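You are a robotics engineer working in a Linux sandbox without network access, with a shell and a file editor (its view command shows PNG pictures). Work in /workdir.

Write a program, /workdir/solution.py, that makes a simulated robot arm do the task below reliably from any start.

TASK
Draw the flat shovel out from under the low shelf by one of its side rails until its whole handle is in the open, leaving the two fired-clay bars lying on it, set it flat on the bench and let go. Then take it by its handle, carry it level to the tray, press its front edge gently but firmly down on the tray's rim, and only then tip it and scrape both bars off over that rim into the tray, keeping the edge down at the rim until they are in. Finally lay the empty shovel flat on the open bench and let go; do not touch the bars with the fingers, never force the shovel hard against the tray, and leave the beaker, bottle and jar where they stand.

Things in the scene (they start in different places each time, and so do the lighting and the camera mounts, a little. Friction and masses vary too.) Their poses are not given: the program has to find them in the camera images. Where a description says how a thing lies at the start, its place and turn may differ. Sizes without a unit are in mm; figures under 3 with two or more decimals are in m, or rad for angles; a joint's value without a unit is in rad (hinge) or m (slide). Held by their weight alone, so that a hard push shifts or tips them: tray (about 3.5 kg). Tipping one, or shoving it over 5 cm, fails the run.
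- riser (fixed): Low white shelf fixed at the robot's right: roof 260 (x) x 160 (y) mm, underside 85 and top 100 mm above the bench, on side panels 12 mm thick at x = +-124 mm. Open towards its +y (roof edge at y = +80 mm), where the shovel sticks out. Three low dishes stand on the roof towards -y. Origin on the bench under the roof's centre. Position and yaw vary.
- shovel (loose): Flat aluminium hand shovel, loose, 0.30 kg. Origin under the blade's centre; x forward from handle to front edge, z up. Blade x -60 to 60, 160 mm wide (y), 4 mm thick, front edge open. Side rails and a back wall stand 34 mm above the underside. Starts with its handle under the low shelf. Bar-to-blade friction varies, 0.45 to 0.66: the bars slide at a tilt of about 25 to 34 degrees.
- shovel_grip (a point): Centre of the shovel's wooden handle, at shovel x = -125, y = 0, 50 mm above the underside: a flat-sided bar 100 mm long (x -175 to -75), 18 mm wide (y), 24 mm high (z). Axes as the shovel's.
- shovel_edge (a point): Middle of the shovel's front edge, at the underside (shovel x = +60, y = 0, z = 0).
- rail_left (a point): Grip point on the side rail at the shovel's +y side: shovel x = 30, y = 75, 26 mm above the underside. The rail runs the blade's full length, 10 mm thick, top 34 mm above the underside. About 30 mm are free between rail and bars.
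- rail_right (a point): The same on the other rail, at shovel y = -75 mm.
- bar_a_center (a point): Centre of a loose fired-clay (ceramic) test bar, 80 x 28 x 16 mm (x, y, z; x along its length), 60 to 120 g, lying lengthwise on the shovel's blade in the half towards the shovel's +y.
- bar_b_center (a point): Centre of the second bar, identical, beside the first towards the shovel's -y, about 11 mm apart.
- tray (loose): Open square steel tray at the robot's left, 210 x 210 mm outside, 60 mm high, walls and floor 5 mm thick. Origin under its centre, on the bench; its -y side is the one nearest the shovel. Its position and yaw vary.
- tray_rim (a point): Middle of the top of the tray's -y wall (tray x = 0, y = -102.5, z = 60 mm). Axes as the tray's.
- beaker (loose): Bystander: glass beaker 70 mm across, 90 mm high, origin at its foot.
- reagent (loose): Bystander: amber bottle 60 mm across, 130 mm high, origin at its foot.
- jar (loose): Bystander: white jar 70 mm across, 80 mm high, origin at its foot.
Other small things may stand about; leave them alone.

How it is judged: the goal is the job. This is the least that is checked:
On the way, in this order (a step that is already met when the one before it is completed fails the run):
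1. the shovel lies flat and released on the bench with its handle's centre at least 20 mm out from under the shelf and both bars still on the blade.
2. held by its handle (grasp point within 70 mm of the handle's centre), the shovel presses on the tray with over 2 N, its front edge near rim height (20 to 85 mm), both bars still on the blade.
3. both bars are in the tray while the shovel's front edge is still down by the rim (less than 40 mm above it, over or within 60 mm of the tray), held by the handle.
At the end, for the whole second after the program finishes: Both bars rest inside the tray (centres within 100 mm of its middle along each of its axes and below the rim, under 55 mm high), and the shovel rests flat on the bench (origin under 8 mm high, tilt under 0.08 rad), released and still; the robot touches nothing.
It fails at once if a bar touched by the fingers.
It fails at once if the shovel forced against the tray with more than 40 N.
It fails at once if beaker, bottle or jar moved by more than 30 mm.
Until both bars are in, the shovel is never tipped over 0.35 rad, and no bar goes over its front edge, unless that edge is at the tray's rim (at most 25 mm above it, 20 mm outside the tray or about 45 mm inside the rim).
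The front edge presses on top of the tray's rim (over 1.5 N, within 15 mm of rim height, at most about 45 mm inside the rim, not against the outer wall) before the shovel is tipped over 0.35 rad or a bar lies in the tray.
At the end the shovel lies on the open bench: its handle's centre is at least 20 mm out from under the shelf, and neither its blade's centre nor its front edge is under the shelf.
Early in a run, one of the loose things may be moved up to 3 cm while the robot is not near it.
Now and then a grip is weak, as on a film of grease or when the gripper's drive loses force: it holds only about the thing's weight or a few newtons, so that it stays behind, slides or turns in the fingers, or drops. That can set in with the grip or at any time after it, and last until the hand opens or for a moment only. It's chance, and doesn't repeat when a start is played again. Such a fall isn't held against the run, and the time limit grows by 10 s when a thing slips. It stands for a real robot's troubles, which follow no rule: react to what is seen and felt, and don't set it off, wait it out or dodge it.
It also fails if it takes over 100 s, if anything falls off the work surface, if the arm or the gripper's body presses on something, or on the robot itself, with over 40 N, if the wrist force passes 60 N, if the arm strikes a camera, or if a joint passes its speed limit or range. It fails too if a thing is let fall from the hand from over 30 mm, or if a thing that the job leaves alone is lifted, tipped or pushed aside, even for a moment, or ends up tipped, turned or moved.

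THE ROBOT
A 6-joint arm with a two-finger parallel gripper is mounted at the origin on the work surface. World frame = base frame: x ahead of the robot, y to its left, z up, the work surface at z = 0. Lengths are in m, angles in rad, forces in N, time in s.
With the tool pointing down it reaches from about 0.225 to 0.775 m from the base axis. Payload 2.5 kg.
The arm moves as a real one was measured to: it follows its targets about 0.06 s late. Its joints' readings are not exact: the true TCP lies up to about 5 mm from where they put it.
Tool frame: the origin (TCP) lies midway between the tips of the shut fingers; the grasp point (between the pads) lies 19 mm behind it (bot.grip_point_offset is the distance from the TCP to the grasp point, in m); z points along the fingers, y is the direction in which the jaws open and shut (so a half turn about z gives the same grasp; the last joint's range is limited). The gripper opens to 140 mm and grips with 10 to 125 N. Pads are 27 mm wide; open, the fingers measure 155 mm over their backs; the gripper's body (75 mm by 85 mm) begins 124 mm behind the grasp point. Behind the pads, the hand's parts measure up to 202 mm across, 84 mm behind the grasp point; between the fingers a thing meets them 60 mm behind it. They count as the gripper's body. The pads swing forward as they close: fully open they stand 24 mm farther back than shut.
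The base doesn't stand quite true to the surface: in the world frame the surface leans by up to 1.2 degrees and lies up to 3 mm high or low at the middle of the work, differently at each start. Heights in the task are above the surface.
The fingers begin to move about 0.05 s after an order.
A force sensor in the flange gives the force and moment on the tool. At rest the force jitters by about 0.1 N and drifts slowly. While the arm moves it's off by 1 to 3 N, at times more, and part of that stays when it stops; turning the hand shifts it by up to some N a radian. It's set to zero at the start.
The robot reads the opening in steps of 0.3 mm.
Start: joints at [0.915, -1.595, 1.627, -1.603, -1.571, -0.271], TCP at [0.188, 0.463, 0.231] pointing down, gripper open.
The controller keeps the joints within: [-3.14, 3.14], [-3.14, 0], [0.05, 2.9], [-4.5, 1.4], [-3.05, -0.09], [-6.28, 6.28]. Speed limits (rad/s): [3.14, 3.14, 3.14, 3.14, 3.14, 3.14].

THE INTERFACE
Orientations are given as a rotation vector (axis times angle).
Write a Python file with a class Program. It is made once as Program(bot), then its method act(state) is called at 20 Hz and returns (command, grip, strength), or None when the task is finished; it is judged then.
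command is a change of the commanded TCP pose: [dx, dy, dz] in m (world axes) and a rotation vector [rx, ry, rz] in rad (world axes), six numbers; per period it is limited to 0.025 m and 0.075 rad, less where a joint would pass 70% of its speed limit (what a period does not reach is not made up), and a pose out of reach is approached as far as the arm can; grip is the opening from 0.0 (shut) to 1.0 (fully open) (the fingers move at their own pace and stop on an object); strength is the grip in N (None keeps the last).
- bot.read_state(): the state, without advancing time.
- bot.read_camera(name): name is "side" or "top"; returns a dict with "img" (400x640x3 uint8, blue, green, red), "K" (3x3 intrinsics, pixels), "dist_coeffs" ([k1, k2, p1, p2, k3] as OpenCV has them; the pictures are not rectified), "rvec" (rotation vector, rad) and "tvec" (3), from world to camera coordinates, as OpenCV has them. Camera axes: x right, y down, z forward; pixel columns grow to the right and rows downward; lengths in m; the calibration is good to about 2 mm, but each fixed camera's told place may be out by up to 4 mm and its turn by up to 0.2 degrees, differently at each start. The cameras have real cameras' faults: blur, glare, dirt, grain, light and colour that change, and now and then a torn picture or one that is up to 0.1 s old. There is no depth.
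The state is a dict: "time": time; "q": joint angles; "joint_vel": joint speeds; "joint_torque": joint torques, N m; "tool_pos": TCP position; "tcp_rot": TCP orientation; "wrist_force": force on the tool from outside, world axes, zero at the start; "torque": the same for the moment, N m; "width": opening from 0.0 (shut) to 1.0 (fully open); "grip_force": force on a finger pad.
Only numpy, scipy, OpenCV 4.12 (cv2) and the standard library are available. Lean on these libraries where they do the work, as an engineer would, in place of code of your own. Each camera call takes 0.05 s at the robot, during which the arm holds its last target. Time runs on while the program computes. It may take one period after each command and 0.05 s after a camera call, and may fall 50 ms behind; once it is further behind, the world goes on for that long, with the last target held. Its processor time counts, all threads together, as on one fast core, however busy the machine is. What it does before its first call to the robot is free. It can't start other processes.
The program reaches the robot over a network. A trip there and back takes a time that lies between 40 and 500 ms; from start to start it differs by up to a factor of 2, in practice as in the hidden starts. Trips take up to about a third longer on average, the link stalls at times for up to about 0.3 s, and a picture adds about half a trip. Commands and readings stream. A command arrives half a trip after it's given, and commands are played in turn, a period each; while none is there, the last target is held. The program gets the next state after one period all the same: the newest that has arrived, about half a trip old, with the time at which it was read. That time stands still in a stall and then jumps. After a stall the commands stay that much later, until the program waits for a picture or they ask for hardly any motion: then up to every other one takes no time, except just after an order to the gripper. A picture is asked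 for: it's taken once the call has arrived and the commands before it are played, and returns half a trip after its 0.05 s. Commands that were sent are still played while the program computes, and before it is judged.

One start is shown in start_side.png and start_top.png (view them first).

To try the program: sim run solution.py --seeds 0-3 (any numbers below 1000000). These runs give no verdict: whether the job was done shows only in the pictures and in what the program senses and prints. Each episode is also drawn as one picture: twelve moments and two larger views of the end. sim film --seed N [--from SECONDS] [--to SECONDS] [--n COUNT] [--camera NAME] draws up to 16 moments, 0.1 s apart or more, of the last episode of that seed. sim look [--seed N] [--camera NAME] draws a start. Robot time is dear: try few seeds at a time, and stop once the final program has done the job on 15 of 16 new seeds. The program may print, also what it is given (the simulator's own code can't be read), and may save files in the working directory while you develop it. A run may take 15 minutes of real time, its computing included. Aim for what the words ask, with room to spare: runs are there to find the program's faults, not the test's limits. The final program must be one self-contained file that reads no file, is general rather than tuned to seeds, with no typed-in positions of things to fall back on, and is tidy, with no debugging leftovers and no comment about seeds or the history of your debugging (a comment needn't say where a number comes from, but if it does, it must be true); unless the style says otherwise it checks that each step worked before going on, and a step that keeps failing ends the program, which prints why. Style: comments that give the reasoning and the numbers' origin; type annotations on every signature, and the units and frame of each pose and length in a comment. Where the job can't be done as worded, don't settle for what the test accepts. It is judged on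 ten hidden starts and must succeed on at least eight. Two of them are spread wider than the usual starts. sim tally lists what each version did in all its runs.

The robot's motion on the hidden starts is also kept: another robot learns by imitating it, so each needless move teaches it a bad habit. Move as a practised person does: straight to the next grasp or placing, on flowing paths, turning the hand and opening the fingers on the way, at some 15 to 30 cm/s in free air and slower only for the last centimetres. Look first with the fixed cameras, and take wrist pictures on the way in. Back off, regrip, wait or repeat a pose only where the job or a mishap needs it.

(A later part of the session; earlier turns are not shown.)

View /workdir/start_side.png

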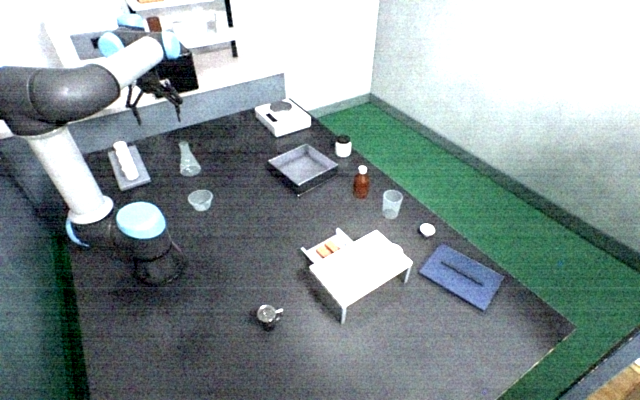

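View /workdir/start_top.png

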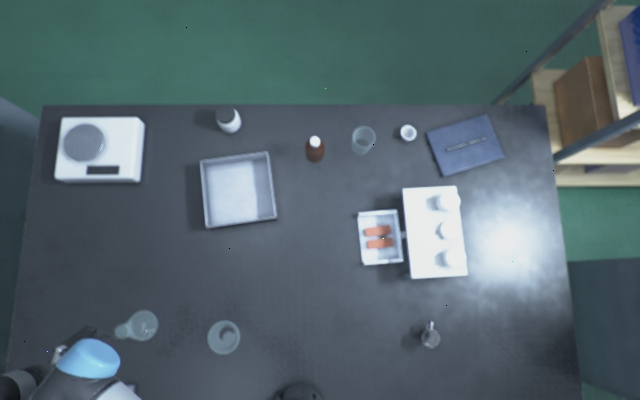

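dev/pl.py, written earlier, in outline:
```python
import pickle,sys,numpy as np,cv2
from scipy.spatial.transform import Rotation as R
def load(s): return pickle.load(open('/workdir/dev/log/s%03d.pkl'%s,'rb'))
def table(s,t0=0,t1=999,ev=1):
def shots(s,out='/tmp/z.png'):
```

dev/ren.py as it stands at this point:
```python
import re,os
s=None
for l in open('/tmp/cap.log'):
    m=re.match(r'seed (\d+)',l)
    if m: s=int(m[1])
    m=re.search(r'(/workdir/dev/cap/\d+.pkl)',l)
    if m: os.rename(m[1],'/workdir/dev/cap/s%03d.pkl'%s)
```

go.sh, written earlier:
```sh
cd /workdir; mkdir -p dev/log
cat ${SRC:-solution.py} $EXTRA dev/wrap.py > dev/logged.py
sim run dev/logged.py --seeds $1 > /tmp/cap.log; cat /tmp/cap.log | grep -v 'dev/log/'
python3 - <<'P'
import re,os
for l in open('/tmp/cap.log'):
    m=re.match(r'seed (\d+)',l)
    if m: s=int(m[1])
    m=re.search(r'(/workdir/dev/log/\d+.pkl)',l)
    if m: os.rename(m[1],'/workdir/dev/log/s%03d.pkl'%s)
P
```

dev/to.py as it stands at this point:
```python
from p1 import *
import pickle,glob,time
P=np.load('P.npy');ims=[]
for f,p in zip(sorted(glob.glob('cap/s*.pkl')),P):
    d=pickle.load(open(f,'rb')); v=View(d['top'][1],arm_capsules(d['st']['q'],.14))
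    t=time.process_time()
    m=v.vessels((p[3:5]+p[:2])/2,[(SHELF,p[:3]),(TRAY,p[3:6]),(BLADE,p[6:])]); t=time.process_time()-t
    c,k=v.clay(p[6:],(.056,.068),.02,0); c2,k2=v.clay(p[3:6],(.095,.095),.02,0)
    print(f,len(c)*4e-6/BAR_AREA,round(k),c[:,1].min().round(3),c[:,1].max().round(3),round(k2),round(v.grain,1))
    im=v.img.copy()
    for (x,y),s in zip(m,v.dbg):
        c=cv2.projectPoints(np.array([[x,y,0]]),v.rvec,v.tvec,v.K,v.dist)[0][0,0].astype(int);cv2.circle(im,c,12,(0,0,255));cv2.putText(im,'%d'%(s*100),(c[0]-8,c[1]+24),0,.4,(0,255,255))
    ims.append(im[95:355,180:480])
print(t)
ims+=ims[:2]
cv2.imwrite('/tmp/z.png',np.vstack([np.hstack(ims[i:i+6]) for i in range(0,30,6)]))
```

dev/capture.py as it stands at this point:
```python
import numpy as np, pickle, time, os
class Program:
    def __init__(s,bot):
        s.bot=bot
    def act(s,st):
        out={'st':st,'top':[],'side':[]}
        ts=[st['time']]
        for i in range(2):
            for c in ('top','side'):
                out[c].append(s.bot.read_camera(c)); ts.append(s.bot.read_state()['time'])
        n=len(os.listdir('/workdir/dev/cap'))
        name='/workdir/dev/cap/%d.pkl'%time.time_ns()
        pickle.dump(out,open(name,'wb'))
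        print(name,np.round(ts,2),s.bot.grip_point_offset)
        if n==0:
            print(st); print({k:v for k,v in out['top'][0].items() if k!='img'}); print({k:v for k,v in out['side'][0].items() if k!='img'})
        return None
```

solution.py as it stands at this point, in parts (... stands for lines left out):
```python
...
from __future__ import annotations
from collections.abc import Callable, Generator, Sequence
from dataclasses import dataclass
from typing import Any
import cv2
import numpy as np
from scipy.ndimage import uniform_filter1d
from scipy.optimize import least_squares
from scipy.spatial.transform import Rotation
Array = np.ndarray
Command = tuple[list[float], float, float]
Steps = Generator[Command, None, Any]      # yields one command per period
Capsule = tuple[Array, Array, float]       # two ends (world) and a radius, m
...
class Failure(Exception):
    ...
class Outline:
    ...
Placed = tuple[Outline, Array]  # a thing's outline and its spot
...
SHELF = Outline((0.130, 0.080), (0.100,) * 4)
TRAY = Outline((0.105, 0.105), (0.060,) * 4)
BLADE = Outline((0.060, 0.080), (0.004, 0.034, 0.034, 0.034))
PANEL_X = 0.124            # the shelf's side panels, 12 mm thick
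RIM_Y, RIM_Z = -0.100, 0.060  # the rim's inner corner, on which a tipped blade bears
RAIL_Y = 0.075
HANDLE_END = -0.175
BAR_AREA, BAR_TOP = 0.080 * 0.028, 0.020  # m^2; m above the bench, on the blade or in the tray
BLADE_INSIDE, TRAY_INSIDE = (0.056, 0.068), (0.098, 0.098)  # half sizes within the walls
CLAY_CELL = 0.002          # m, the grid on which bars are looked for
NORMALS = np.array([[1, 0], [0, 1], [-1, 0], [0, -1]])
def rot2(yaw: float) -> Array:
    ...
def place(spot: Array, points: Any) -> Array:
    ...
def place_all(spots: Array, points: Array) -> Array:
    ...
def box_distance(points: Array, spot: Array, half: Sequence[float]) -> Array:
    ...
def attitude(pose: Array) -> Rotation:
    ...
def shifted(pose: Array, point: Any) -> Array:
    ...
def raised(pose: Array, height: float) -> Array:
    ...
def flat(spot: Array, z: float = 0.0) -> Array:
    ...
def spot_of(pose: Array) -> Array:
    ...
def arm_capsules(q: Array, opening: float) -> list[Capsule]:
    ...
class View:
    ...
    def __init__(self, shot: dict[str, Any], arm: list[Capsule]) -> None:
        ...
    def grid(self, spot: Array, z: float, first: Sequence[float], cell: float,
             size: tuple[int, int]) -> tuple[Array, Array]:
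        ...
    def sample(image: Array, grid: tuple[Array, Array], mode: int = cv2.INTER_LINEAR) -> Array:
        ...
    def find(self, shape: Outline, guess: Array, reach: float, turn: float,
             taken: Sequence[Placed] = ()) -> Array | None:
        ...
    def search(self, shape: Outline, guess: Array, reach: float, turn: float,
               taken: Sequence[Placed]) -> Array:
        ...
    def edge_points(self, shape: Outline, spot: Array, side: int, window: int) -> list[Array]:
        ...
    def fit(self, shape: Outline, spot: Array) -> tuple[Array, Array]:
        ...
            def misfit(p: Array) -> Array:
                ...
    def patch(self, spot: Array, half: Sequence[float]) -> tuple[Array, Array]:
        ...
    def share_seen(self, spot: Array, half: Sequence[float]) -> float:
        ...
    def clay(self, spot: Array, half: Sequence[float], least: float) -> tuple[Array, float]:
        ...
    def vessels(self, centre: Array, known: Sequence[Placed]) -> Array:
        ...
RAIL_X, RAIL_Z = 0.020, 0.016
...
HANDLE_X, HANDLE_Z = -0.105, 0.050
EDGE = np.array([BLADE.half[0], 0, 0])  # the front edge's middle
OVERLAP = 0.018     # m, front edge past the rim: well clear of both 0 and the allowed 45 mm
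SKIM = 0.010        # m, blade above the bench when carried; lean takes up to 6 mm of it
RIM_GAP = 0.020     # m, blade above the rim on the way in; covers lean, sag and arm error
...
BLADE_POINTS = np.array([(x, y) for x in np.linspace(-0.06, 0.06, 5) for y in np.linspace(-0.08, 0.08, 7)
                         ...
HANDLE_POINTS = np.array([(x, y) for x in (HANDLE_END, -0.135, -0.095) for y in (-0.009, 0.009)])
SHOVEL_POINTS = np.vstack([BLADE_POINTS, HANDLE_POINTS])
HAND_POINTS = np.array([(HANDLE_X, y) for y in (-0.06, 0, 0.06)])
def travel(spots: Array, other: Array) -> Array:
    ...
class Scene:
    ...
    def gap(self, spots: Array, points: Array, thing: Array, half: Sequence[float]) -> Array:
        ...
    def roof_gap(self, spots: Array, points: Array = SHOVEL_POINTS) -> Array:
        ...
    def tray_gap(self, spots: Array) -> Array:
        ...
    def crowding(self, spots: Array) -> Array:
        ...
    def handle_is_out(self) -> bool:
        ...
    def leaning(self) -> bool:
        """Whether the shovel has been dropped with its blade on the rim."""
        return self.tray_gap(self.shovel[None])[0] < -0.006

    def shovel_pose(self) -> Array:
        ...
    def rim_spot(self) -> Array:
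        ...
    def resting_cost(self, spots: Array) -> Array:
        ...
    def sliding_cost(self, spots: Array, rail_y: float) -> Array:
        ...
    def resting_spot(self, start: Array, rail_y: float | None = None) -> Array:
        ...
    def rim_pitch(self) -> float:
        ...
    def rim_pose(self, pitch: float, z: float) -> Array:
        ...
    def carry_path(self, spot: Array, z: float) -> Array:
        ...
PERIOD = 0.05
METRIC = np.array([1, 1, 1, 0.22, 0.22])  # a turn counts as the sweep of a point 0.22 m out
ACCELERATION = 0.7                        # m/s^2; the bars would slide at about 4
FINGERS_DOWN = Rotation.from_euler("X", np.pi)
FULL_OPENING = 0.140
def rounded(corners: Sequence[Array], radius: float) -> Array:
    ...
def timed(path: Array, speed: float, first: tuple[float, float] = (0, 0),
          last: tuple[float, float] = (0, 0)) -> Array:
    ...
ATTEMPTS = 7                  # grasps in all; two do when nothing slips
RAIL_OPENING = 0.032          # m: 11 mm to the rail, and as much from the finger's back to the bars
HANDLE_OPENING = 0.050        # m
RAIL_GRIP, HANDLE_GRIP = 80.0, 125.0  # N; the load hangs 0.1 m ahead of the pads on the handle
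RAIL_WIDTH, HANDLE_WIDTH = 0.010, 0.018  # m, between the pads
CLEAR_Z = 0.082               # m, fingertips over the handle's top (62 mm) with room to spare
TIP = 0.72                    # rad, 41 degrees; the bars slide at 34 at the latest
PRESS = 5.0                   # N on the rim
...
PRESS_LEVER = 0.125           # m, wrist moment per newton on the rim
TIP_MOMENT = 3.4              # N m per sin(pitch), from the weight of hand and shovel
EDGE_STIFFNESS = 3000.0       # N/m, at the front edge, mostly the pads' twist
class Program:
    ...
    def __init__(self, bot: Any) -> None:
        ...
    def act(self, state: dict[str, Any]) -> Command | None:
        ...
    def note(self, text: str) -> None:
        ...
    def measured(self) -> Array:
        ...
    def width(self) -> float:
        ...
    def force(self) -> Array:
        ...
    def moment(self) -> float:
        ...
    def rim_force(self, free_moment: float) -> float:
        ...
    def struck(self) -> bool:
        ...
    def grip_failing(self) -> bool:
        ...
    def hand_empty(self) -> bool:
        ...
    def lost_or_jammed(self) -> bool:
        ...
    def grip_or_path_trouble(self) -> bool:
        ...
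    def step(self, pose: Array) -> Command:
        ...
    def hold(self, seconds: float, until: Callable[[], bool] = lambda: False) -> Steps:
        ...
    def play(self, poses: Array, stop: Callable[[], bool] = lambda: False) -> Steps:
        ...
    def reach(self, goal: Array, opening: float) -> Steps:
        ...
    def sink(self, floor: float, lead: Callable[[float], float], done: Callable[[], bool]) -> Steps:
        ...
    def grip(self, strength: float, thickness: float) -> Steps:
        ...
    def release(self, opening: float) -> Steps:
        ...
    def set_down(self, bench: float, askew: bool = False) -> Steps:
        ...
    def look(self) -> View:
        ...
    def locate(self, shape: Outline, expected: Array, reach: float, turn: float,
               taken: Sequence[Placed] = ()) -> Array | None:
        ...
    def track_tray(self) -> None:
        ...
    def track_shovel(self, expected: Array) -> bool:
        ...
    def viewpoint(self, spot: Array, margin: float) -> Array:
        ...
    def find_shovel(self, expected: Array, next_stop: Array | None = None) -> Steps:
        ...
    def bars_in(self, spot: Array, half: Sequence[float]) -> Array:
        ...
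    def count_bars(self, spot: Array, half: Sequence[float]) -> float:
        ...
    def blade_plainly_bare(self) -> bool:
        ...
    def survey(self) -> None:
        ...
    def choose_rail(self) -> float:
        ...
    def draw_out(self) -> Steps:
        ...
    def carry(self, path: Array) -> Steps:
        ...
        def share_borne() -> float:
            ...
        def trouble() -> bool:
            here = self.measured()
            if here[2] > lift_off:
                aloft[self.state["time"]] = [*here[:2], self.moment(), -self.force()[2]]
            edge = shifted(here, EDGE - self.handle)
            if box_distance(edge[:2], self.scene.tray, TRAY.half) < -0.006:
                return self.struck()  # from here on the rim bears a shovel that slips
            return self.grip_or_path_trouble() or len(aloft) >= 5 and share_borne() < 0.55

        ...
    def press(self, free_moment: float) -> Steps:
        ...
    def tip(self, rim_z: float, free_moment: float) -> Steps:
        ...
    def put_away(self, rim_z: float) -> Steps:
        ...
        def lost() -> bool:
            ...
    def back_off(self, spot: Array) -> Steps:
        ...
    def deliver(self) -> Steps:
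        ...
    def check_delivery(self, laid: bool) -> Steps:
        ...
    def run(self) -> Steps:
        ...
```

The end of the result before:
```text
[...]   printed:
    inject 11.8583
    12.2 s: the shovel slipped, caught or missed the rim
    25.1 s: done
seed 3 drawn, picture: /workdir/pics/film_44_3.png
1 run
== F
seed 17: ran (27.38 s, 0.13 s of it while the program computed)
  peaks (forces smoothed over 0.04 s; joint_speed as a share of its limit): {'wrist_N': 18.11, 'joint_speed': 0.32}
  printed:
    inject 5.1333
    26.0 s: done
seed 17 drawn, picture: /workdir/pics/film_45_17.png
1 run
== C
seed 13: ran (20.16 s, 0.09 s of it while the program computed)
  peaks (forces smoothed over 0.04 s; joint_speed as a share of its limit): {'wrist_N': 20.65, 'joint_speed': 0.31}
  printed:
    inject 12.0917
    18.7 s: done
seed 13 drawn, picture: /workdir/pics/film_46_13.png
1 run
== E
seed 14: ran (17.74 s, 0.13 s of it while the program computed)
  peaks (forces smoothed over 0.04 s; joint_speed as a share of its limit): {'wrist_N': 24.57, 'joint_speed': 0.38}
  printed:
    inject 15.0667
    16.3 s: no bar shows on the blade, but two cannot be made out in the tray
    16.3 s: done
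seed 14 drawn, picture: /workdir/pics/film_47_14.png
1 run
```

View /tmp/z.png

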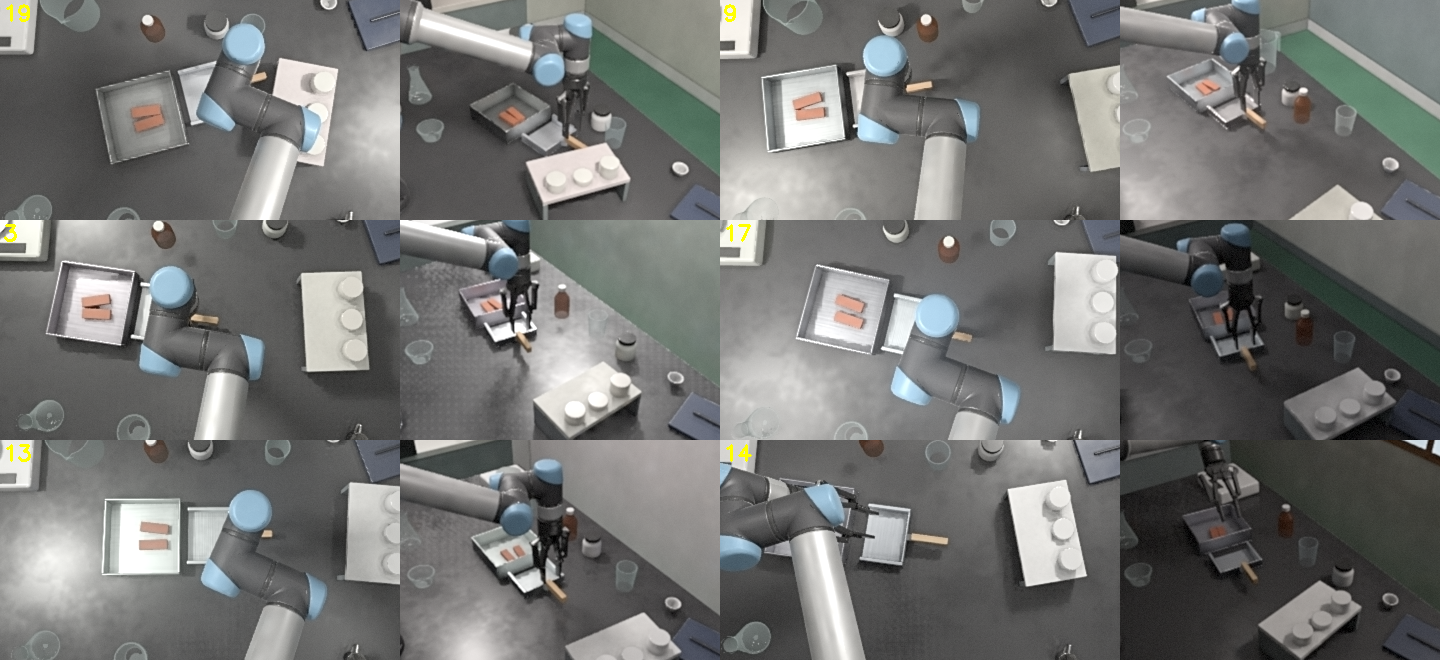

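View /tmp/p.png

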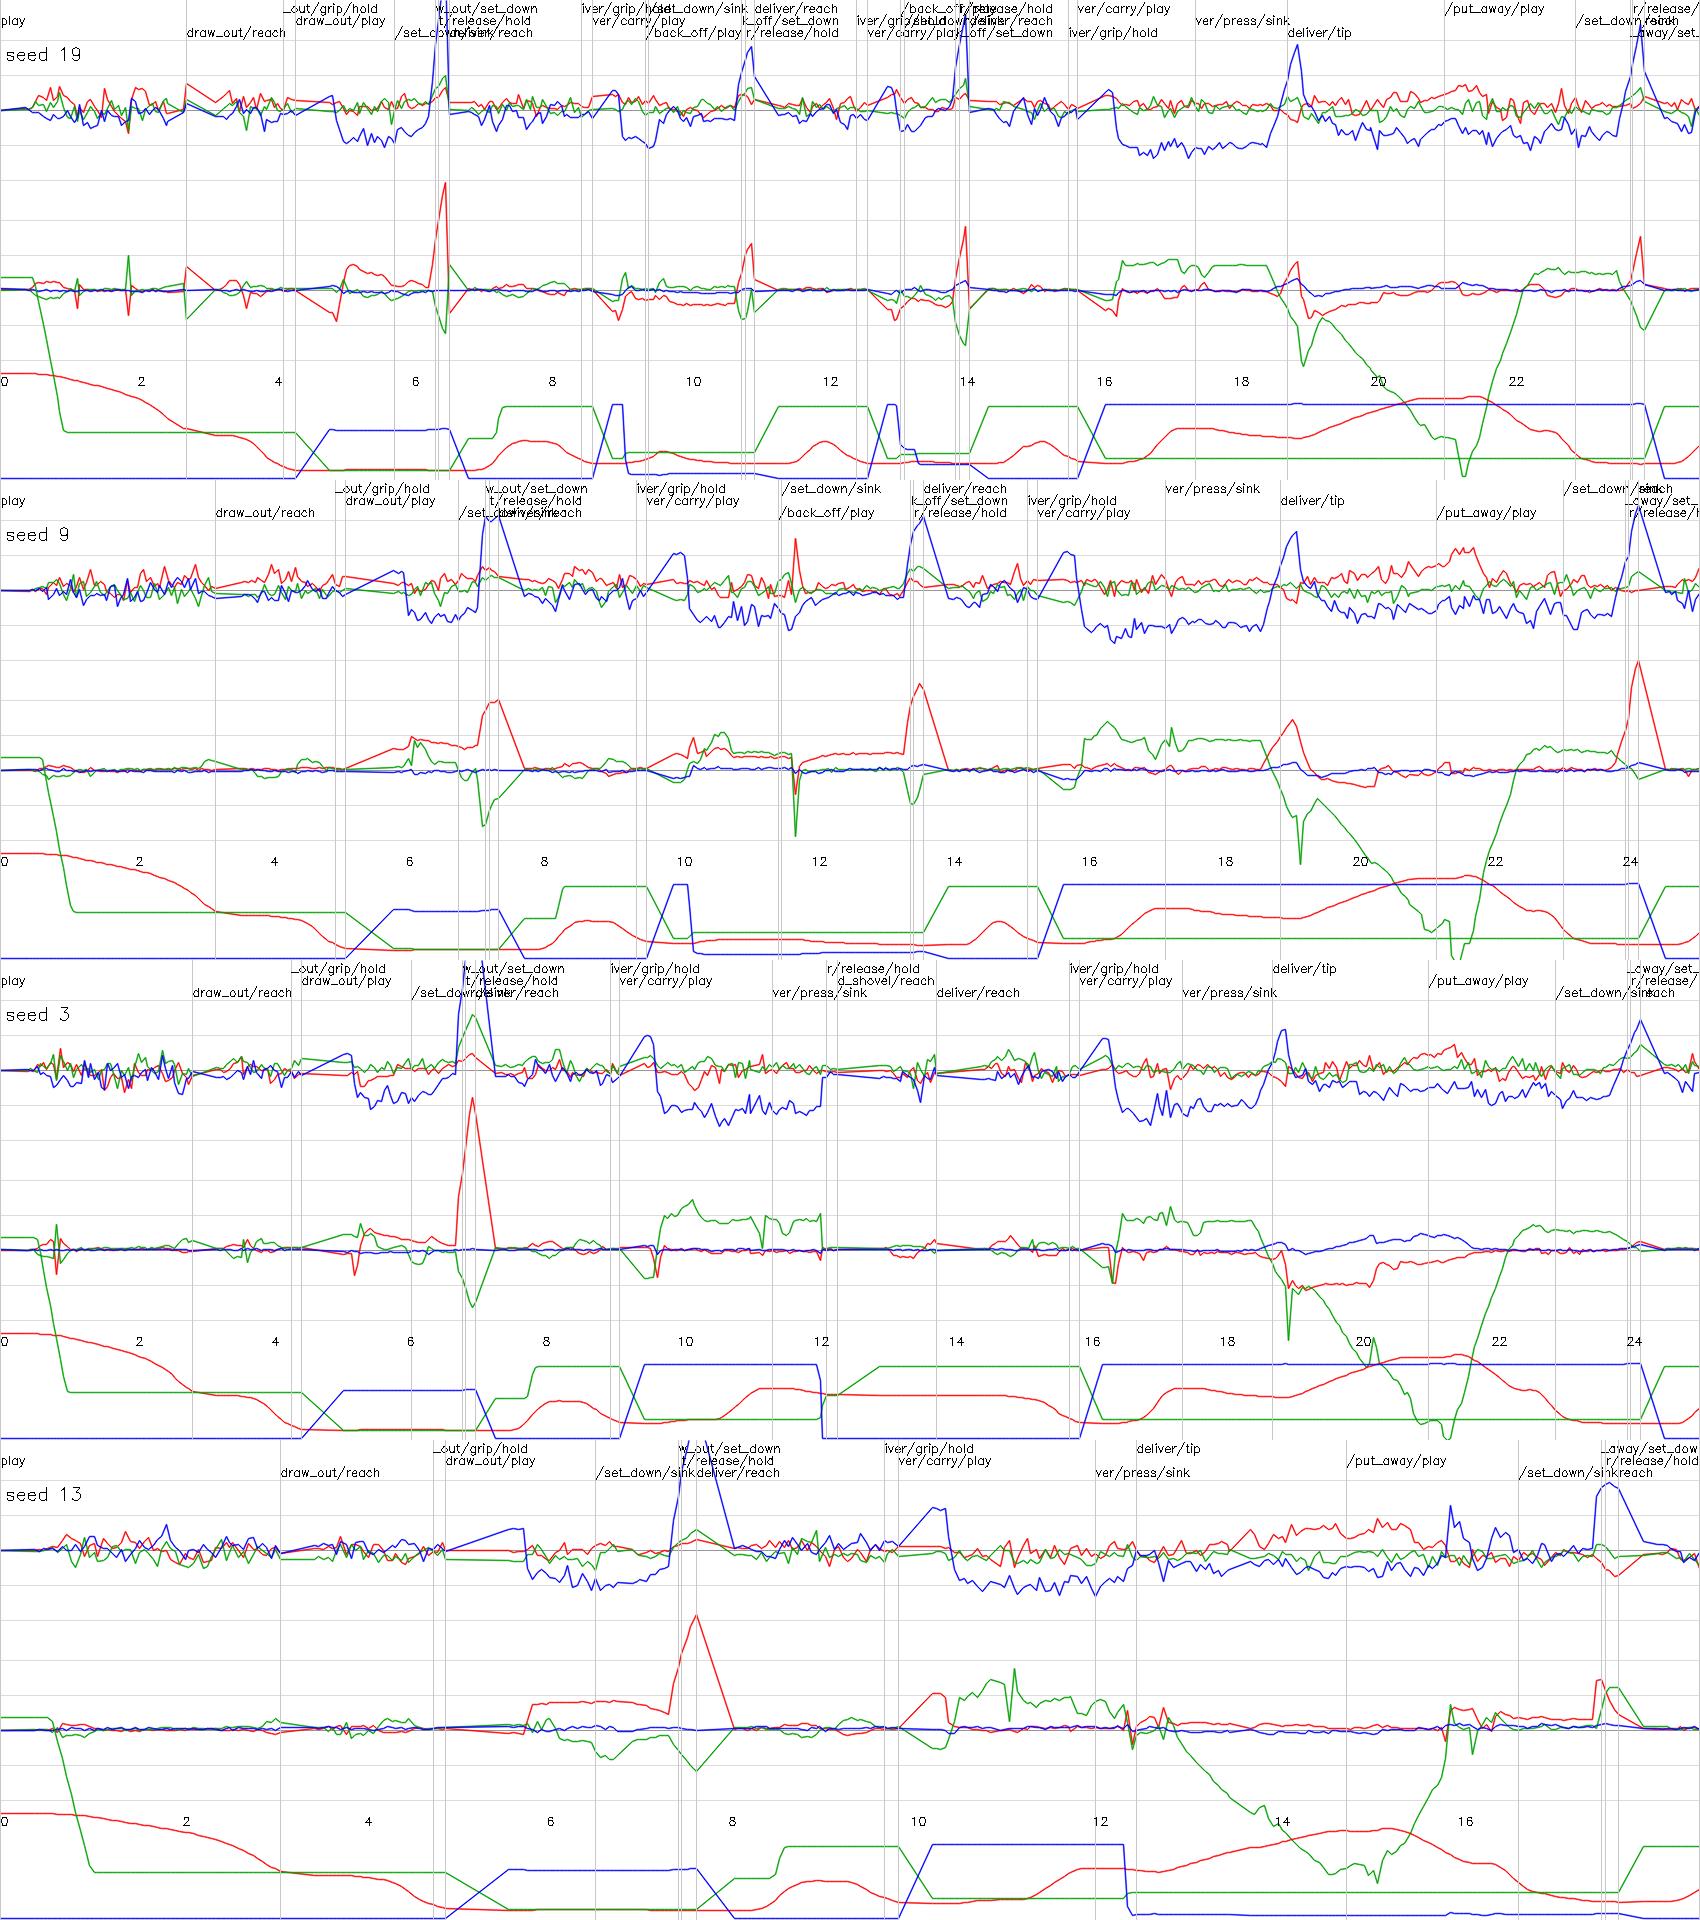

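```bash
cd /workdir; sed -i 's/share_borne() < 0.55/share_borne() < 0.6/; s/self.shovel\[None\])\[0\] < -0.006/self.shovel[None])[0] < -0.008/' solution.py
cat > dev/inj.py <<'E'

_Q=Program
class Program(_Q):
    used=False
    def press(s,m):
        z=yield from super().press(m)
        if s.used:
            return z
        s.used=True
        arc=[s.scene.rim_pose(p,z) for p in np.linspace(0,-.42,20)]
        yield from s.play(timed(shifted(np.array(arc),s.handle),.1))
        s.opening=.04
        yield from s.hold(.8)
        print('true',arc[-1])
        return None
    def find_shovel(s,*a):
        yield from super().find_shovel(*a)
        print('seen',s.scene.shovel_pose(),s.scene.tray_gap(s.scene.shovel[None]))
    def back_off(s,spot):
        yield from s.reach(raised(s.target,.07),.05)
E
EXTRA=dev/inj.py bash dev/go.sh 15-16; cd dev; python3 -c "
from pl import *
plot([15,16]);shots(15)"
```

```bash
cd /workdir; sed -i "s/for c in ('top','side'):/for c in ('top',):/" dev/capture.py; sim run dev/capture.py --seeds 100-139 > /tmp/cap.log; python3 dev/ren.py; cd dev; cat > tv2.py <<'E'
import sys; sys.path.insert(0,'/workdir')
from solution import *
import pickle,glob,time
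np.set_printoptions(precision=3,suppress=True,linewidth=200)
ims=[]
class B:
    grip_point_offset=.0188
    def read_state(s): return s.d['st']
    def read_camera(s,n): s.n+=1; return s.d['top'][s.k]
for f in sorted(glob.glob('cap/s*.pkl')):
    b=B();b.d=pickle.load(open(f,'rb'));R=[]
    try:
        for b.k in (0,1):
            b.n=0;p=Program(b);p.survey();sc=p.scene;R.append(np.r_[sc.shelf,sc.tray,sc.shovel])
        r=sc.resting_spot(sc.shovel,RAIL_Y);r2=sc.resting_spot(sc.rim_spot())
    except Failure as e: print(f,e); r=None
    v=p.view;im=v.img.copy()
    if r is not None:
        sup=[v.fit(a,c)[1] for a,c in((TRAY,sc.tray),(BLADE,sc.shovel))]
        if int(f[5:8])>=100: print(f[5:8],sc.shelf,sc.tray,(sc.shovel[:2]-sc.shelf[:2])@rot2(sc.shelf[2]),*sup,'rep %.1f'%(abs(R[0]-R[1])[[0,1,3,4,6,7]].max()*1e3),round(p.clay_level),p.choose_rail(),sc.rim_pitch(),sc.crowding(np.array([r,r2,sc.rim_spot()])))
        def dr(s,pts,z,c):
            w=place(s,pts);u=cv2.projectPoints(np.c_[w,w[:,0]*0+z],v.rvec,v.tvec,v.K,v.dist)[0];cv2.polylines(im,[u.round().astype(np.int32)],True,c)
        C=np.array([[1,1],[-1,1],[-1,-1],[1,-1]])
        for s,c in((r,(0,0,255)),(r2,(0,255,0)),(sc.shovel,(255,0,255))):
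            dr(s,C*BLADE.half,.03,c);dr(s,[(-.175,0),(-.06,0)],.03,c)
        dr(sc.tray,C*TRAY.half,.06,(255,0,255))
        for q in sc.vessels: dr(np.r_[q,0],C*.025,0,(0,255,255))
    im=im[95:335,150:490].copy();cv2.putText(im,f[5:8],(3,20),0,.6,(0,255,255),2)
    if int(f[5:8])>=100: ims.append(im)
cv2.imwrite('/tmp/v.png',np.vstack([np.hstack(ims[i:i+5]) for i in range(0,40,5)]))
E
python3 tv2.py
```

View /tmp/z.png

View /tmp/v.png

```text
seed 15: ran (33.82 s, 0.1 s of it while the program computed)
  peaks (forces smoothed over 0.04 s; joint_speed as a share of its limit): {'wrist_N': 15.12, 'joint_speed': 0.31}
  printed:
    seen [ 0.529837   -0.27598609  0.          1.34712863  0.        ] [0.30978165]
    seen [ 0.53847234 -0.14656523  0.          1.45086125  0.        ] [0.20229658]
    11.2 s: the shovel slipped, caught or missed the rim
    seen [0.51503694 0.06438934 0.         1.93496545 0.        ] [0.01085213]
    true [ 0.50603642  0.10856113  0.04275309  1.83694155 -0.42      ]
    20.6 s: the shovel slipped, caught or missed the rim
    seen [0.51350007 0.08055215 0.         1.83786571 0.        ] [0.00226171]
    32.4 s: done
seed 16: ran (29.82 s, 0.15 s of it while the program computed)
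  peaks (forces smoothed over 0.04 s; joint_speed as a share of its limit): {'wrist_N': 21.35, 'joint_speed': 0.36}
  printed:
    seen [ 0.52253459 -0.34326857  0.          1.5647335   0.        ] [0.40087534]
    seen [ 0.53317537 -0.21314231  0.          1.56912421  0.        ] [0.25207055]
    true [ 0.55939492  0.07473325  0.03930459  1.43619604 -0.42      ]
    16.4 s: the shovel slipped, caught or missed the rim
    seen [0.55348503 0.04021735 0.         1.447502   0.        ] [0.00744589]
    28.4 s: done
seed 15 drawn, picture: /workdir/pics/film_49_15.png
seed 16 drawn, picture: /workdir/pics/film_49_16.png
2 run
```

```text
100 [ 0.538 -0.367 -0.198] [ 0.615  0.219 -0.005] [0.015 0.147] [10 10 10 10] [7 5 7 5] rep 0.1 107 0.075 0.0 [0. 0. 0.]
101 [ 0.591 -0.381  0.052] [ 0.48   0.244 -0.089] [-0.006  0.153] [10 10 10 10] [6 3 7 5] rep 0.4 79 0.075 0.0 [0. 0. 0.]
102 [ 0.408 -0.468 -0.078] [0.508 0.196 0.136] [0.007 0.148] [10 10 10 10] [6 5 7 5] rep 0.2 72 0.075 0.0 [0. 0. 0.]
103 [ 0.44  -0.469  0.18 ] [0.415 0.308 0.091] [0.011 0.14 ] [10 10 10 10] [7 5 6 5] rep 0.0 87 0.075 0.0 [0. 0. 0.]
104 [ 0.583 -0.269 -0.158] [0.433 0.33  0.036] [-0.004  0.151] [10 10 10 10] [7 5 7 5] rep 0.1 90 0.075 0.0 [0. 0. 0.]
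105 [ 0.517 -0.29   0.016] [0.449 0.273 0.167] [-0.003  0.144] [10 10 10 10] [7 5 7 5] rep 0.0 71 0.075 0.0 [0. 0. 0.]
106 [ 0.5   -0.358 -0.008] [0.423 0.211 0.118] [0.014 0.142] [10 10 10 10] [7 5 6 5] rep 0.0 99 0.075 0.0 [0. 0. 0.]
107 [ 0.574 -0.258  0.126] [0.397 0.147 0.251] [0.    0.142] [10 10 10 10] [5 4 7 3] rep 0.0 91 0.075 0.0 [0. 0. 0.]
108 [ 0.485 -0.421 -0.061] [0.377 0.24  0.212] [-0.008  0.142] [10 10 10 10] [7 5 7 5] rep 0.0 71 0.075 0.0 [0. 0. 0.]
109 [ 0.462 -0.329 -0.064] [0.555 0.305 0.09 ] [0.004 0.145] [10 10 10 10] [7 5 7 5] rep 1.2 74 0.075 0.0 [0. 0. 0.]
110 [ 0.594 -0.281  0.014] [ 0.539  0.374 -0.065] [-0.008  0.153] [10 10 10 10] [7 5 7 5] rep 0.0 73 0.075 0.0 [0. 0. 0.]
111 [ 0.495 -0.391  0.087] [ 0.41   0.318 -0.255] [0.008 0.144] [10 10 10 10] [7 5 7 5] rep 0.0 94 0.075 0.0 [0. 0. 0.]
112 [ 0.419 -0.438 -0.215] [0.379 0.367 0.164] [-0.013  0.146] [10 10 10 10] [7 5 6 5] rep 0.1 88 0.075 0.0 [0. 0. 0.]
113 [ 0.588 -0.284  0.067] [0.471 0.231 0.246] [0.    0.154] [10 10 10 10] [7 5 7 5] rep 0.0 89 0.075 0.0 [0. 0. 0.]
114 [ 0.559 -0.402  0.109] [ 0.438  0.281 -0.06 ] [0.003 0.148] [10 10 10 10] [7 5 6 5] rep 0.0 100 0.075 0.0 [0. 0. 0.]
115 [ 0.506 -0.396  0.168] [0.57  0.203 0.096] [-0.015  0.143] [10 10 10  4] [7 5 7 5] rep 0.3 38 0.075 0.0 [0. 0. 0.]
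116 [ 0.538 -0.294  0.222] [ 0.513  0.206 -0.226] [0.    0.149] [10 10 10 10] [7 5 6 5] rep 0.0 26 0.075 0.0 [0. 0. 0.]
117 [ 0.478 -0.28  -0.054] [ 0.605  0.322 -0.245] [0.    0.146] [10 10 10 10] [7 5 7 5] rep 0.1 97 0.075 0.0 [0. 0. 0.]
118 [ 0.471 -0.392 -0.118] [0.615 0.217 0.09 ] [0.001 0.141] [10 10 10 10] [7 5 6 5] rep 0.1 92 0.075 0.0 [0. 0. 0.]
119 [ 0.492 -0.344 -0.154] [0.447 0.149 0.277] [0.008 0.143] [10 10 10 10] [7 4 7 5] rep 0.1 61 0.075 0.0 [0. 0. 0.]
120 [ 0.581 -0.409  0.091] [0.422 0.189 0.224] [0.002 0.148] [10 10 10 10] [6 5 7 5] rep 0.1 91 0.075 0.0 [0. 0. 0.]
121 [ 0.488 -0.383  0.05 ] [ 0.532  0.308 -0.287] [0.002 0.151] [10 10 10 10] [7 5 6 5] rep 0.1 71 0.075 0.0 [0. 0. 0.]
122 [ 0.571 -0.396 -0.124] [ 0.58   0.218 -0.252] [0.009 0.147] [10 10 10 10] [7 5 6 5] rep 0.0 89 0.075 0.0 [0. 0. 0.]
123 [ 0.506 -0.331 -0.131] [0.524 0.244 0.009] [-0.01   0.152] [10 10 10 10] [7 5 6 5] rep 0.0 47 0.075 0.0 [0. 0. 0.]
124 [ 0.511 -0.428  0.133] [ 0.512  0.372 -0.268] [0.004 0.154] [10 10 10 10] [7 5 7 5] rep 0.0 73 0.075 0.0 [0. 0. 0.]
125 [ 0.575 -0.371 -0.138] [0.522 0.159 0.159] [-0.011  0.151] [10 10  9 10] [7 5 6 5] rep 0.1 42 0.075 0.0 [0. 0. 0.]
126 [ 0.537 -0.306  0.244] [0.47  0.192 0.126] [-0.011  0.142] [10 10 10 10] [7 5 5 5] rep 0.0 79 0.075 0.0 [0. 0. 0.]
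127 [ 0.514 -0.399  0.203] [0.506 0.338 0.227] [-0.004  0.149] [10 10 10 10] [7 5 6 5] rep 0.0 44 0.075 0.0 [0. 0. 0.]
128 [ 0.478 -0.401 -0.027] [ 0.501  0.126 -0.284] [-0.012  0.149] [10 10 10 10] [6 5 6 5] rep 0.4 97 0.075 0.0 [0. 0. 0.]
129 [ 0.597 -0.314  0.195] [0.658 0.145 0.119] [0.008 0.152] [10 10 10 10] [7 5 7 5] rep 0.3 72 0.075 0.0 [0. 0. 0.]
130 [ 0.537 -0.404 -0.025] [0.605 0.309 0.179] [0.008 0.146] [10 10 10 10] [7 5 6 5] rep 0.1 106 0.075 0.0 [0.    0.    0.027]
131 [ 0.517 -0.424 -0.149] [ 0.657  0.217 -0.087] [-0.012  0.154] [10 10 10 10] [6 5 7 5] rep 0.0 94 0.075 0.0 [0.    0.    0.018]
132 [ 0.465 -0.369  0.194] [ 0.605  0.23  -0.293] [0.01  0.148] [10 10 10 10] [7 5 7 5] rep 0.2 97 0.075 0.0 [0. 0. 0.]
133 [ 0.549 -0.398  0.048] [0.498 0.146 0.09 ] [0.003 0.144] [10 10 10 10] [7 5 6 5] rep 0.0 72 0.075 0.0 [0. 0. 0.]
134 [ 0.591 -0.34   0.15 ] [0.372 0.277 0.096] [-0.006  0.152] [10 10 10 10] [7 5 7 5] rep 0.1 61 0.075 0.0 [0. 0. 0.]
135 [ 0.454 -0.485  0.252] [0.513 0.324 0.132] [-0.008  0.143] [10 10 10 10] [7 5 7 5] rep 0.1 100 0.075 0.0 [0. 0. 0.]
136 [ 0.412 -0.455 -0.045] [ 0.465  0.204 -0.192] [0.01  0.147] [10 10 10 10] [7 5 7 5] rep 0.0 89 0.075 0.0 [0. 0. 0.]
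137 [ 0.578 -0.386  0.072] [0.417 0.118 0.045] [-0.001  0.147] [10 10 10  7] [7 5 7 5] rep 0.0 87 0.075 0.0 [0. 0. 0.]
138 [ 0.514 -0.34   0.223] [0.456 0.243 0.187] [0.01  0.147] [10 10 10 10] [7 5 7 5] rep 0.1 106 0.075 0.0 [0. 0. 0.]
139 [ 0.471 -0.431 -0.182] [ 0.639  0.298 -0.016] [0.013 0.142] [10 10 10 10] [7 5 7 5] rep 0.1 74 0.075 0.0 [0.    0.    0.025]
```

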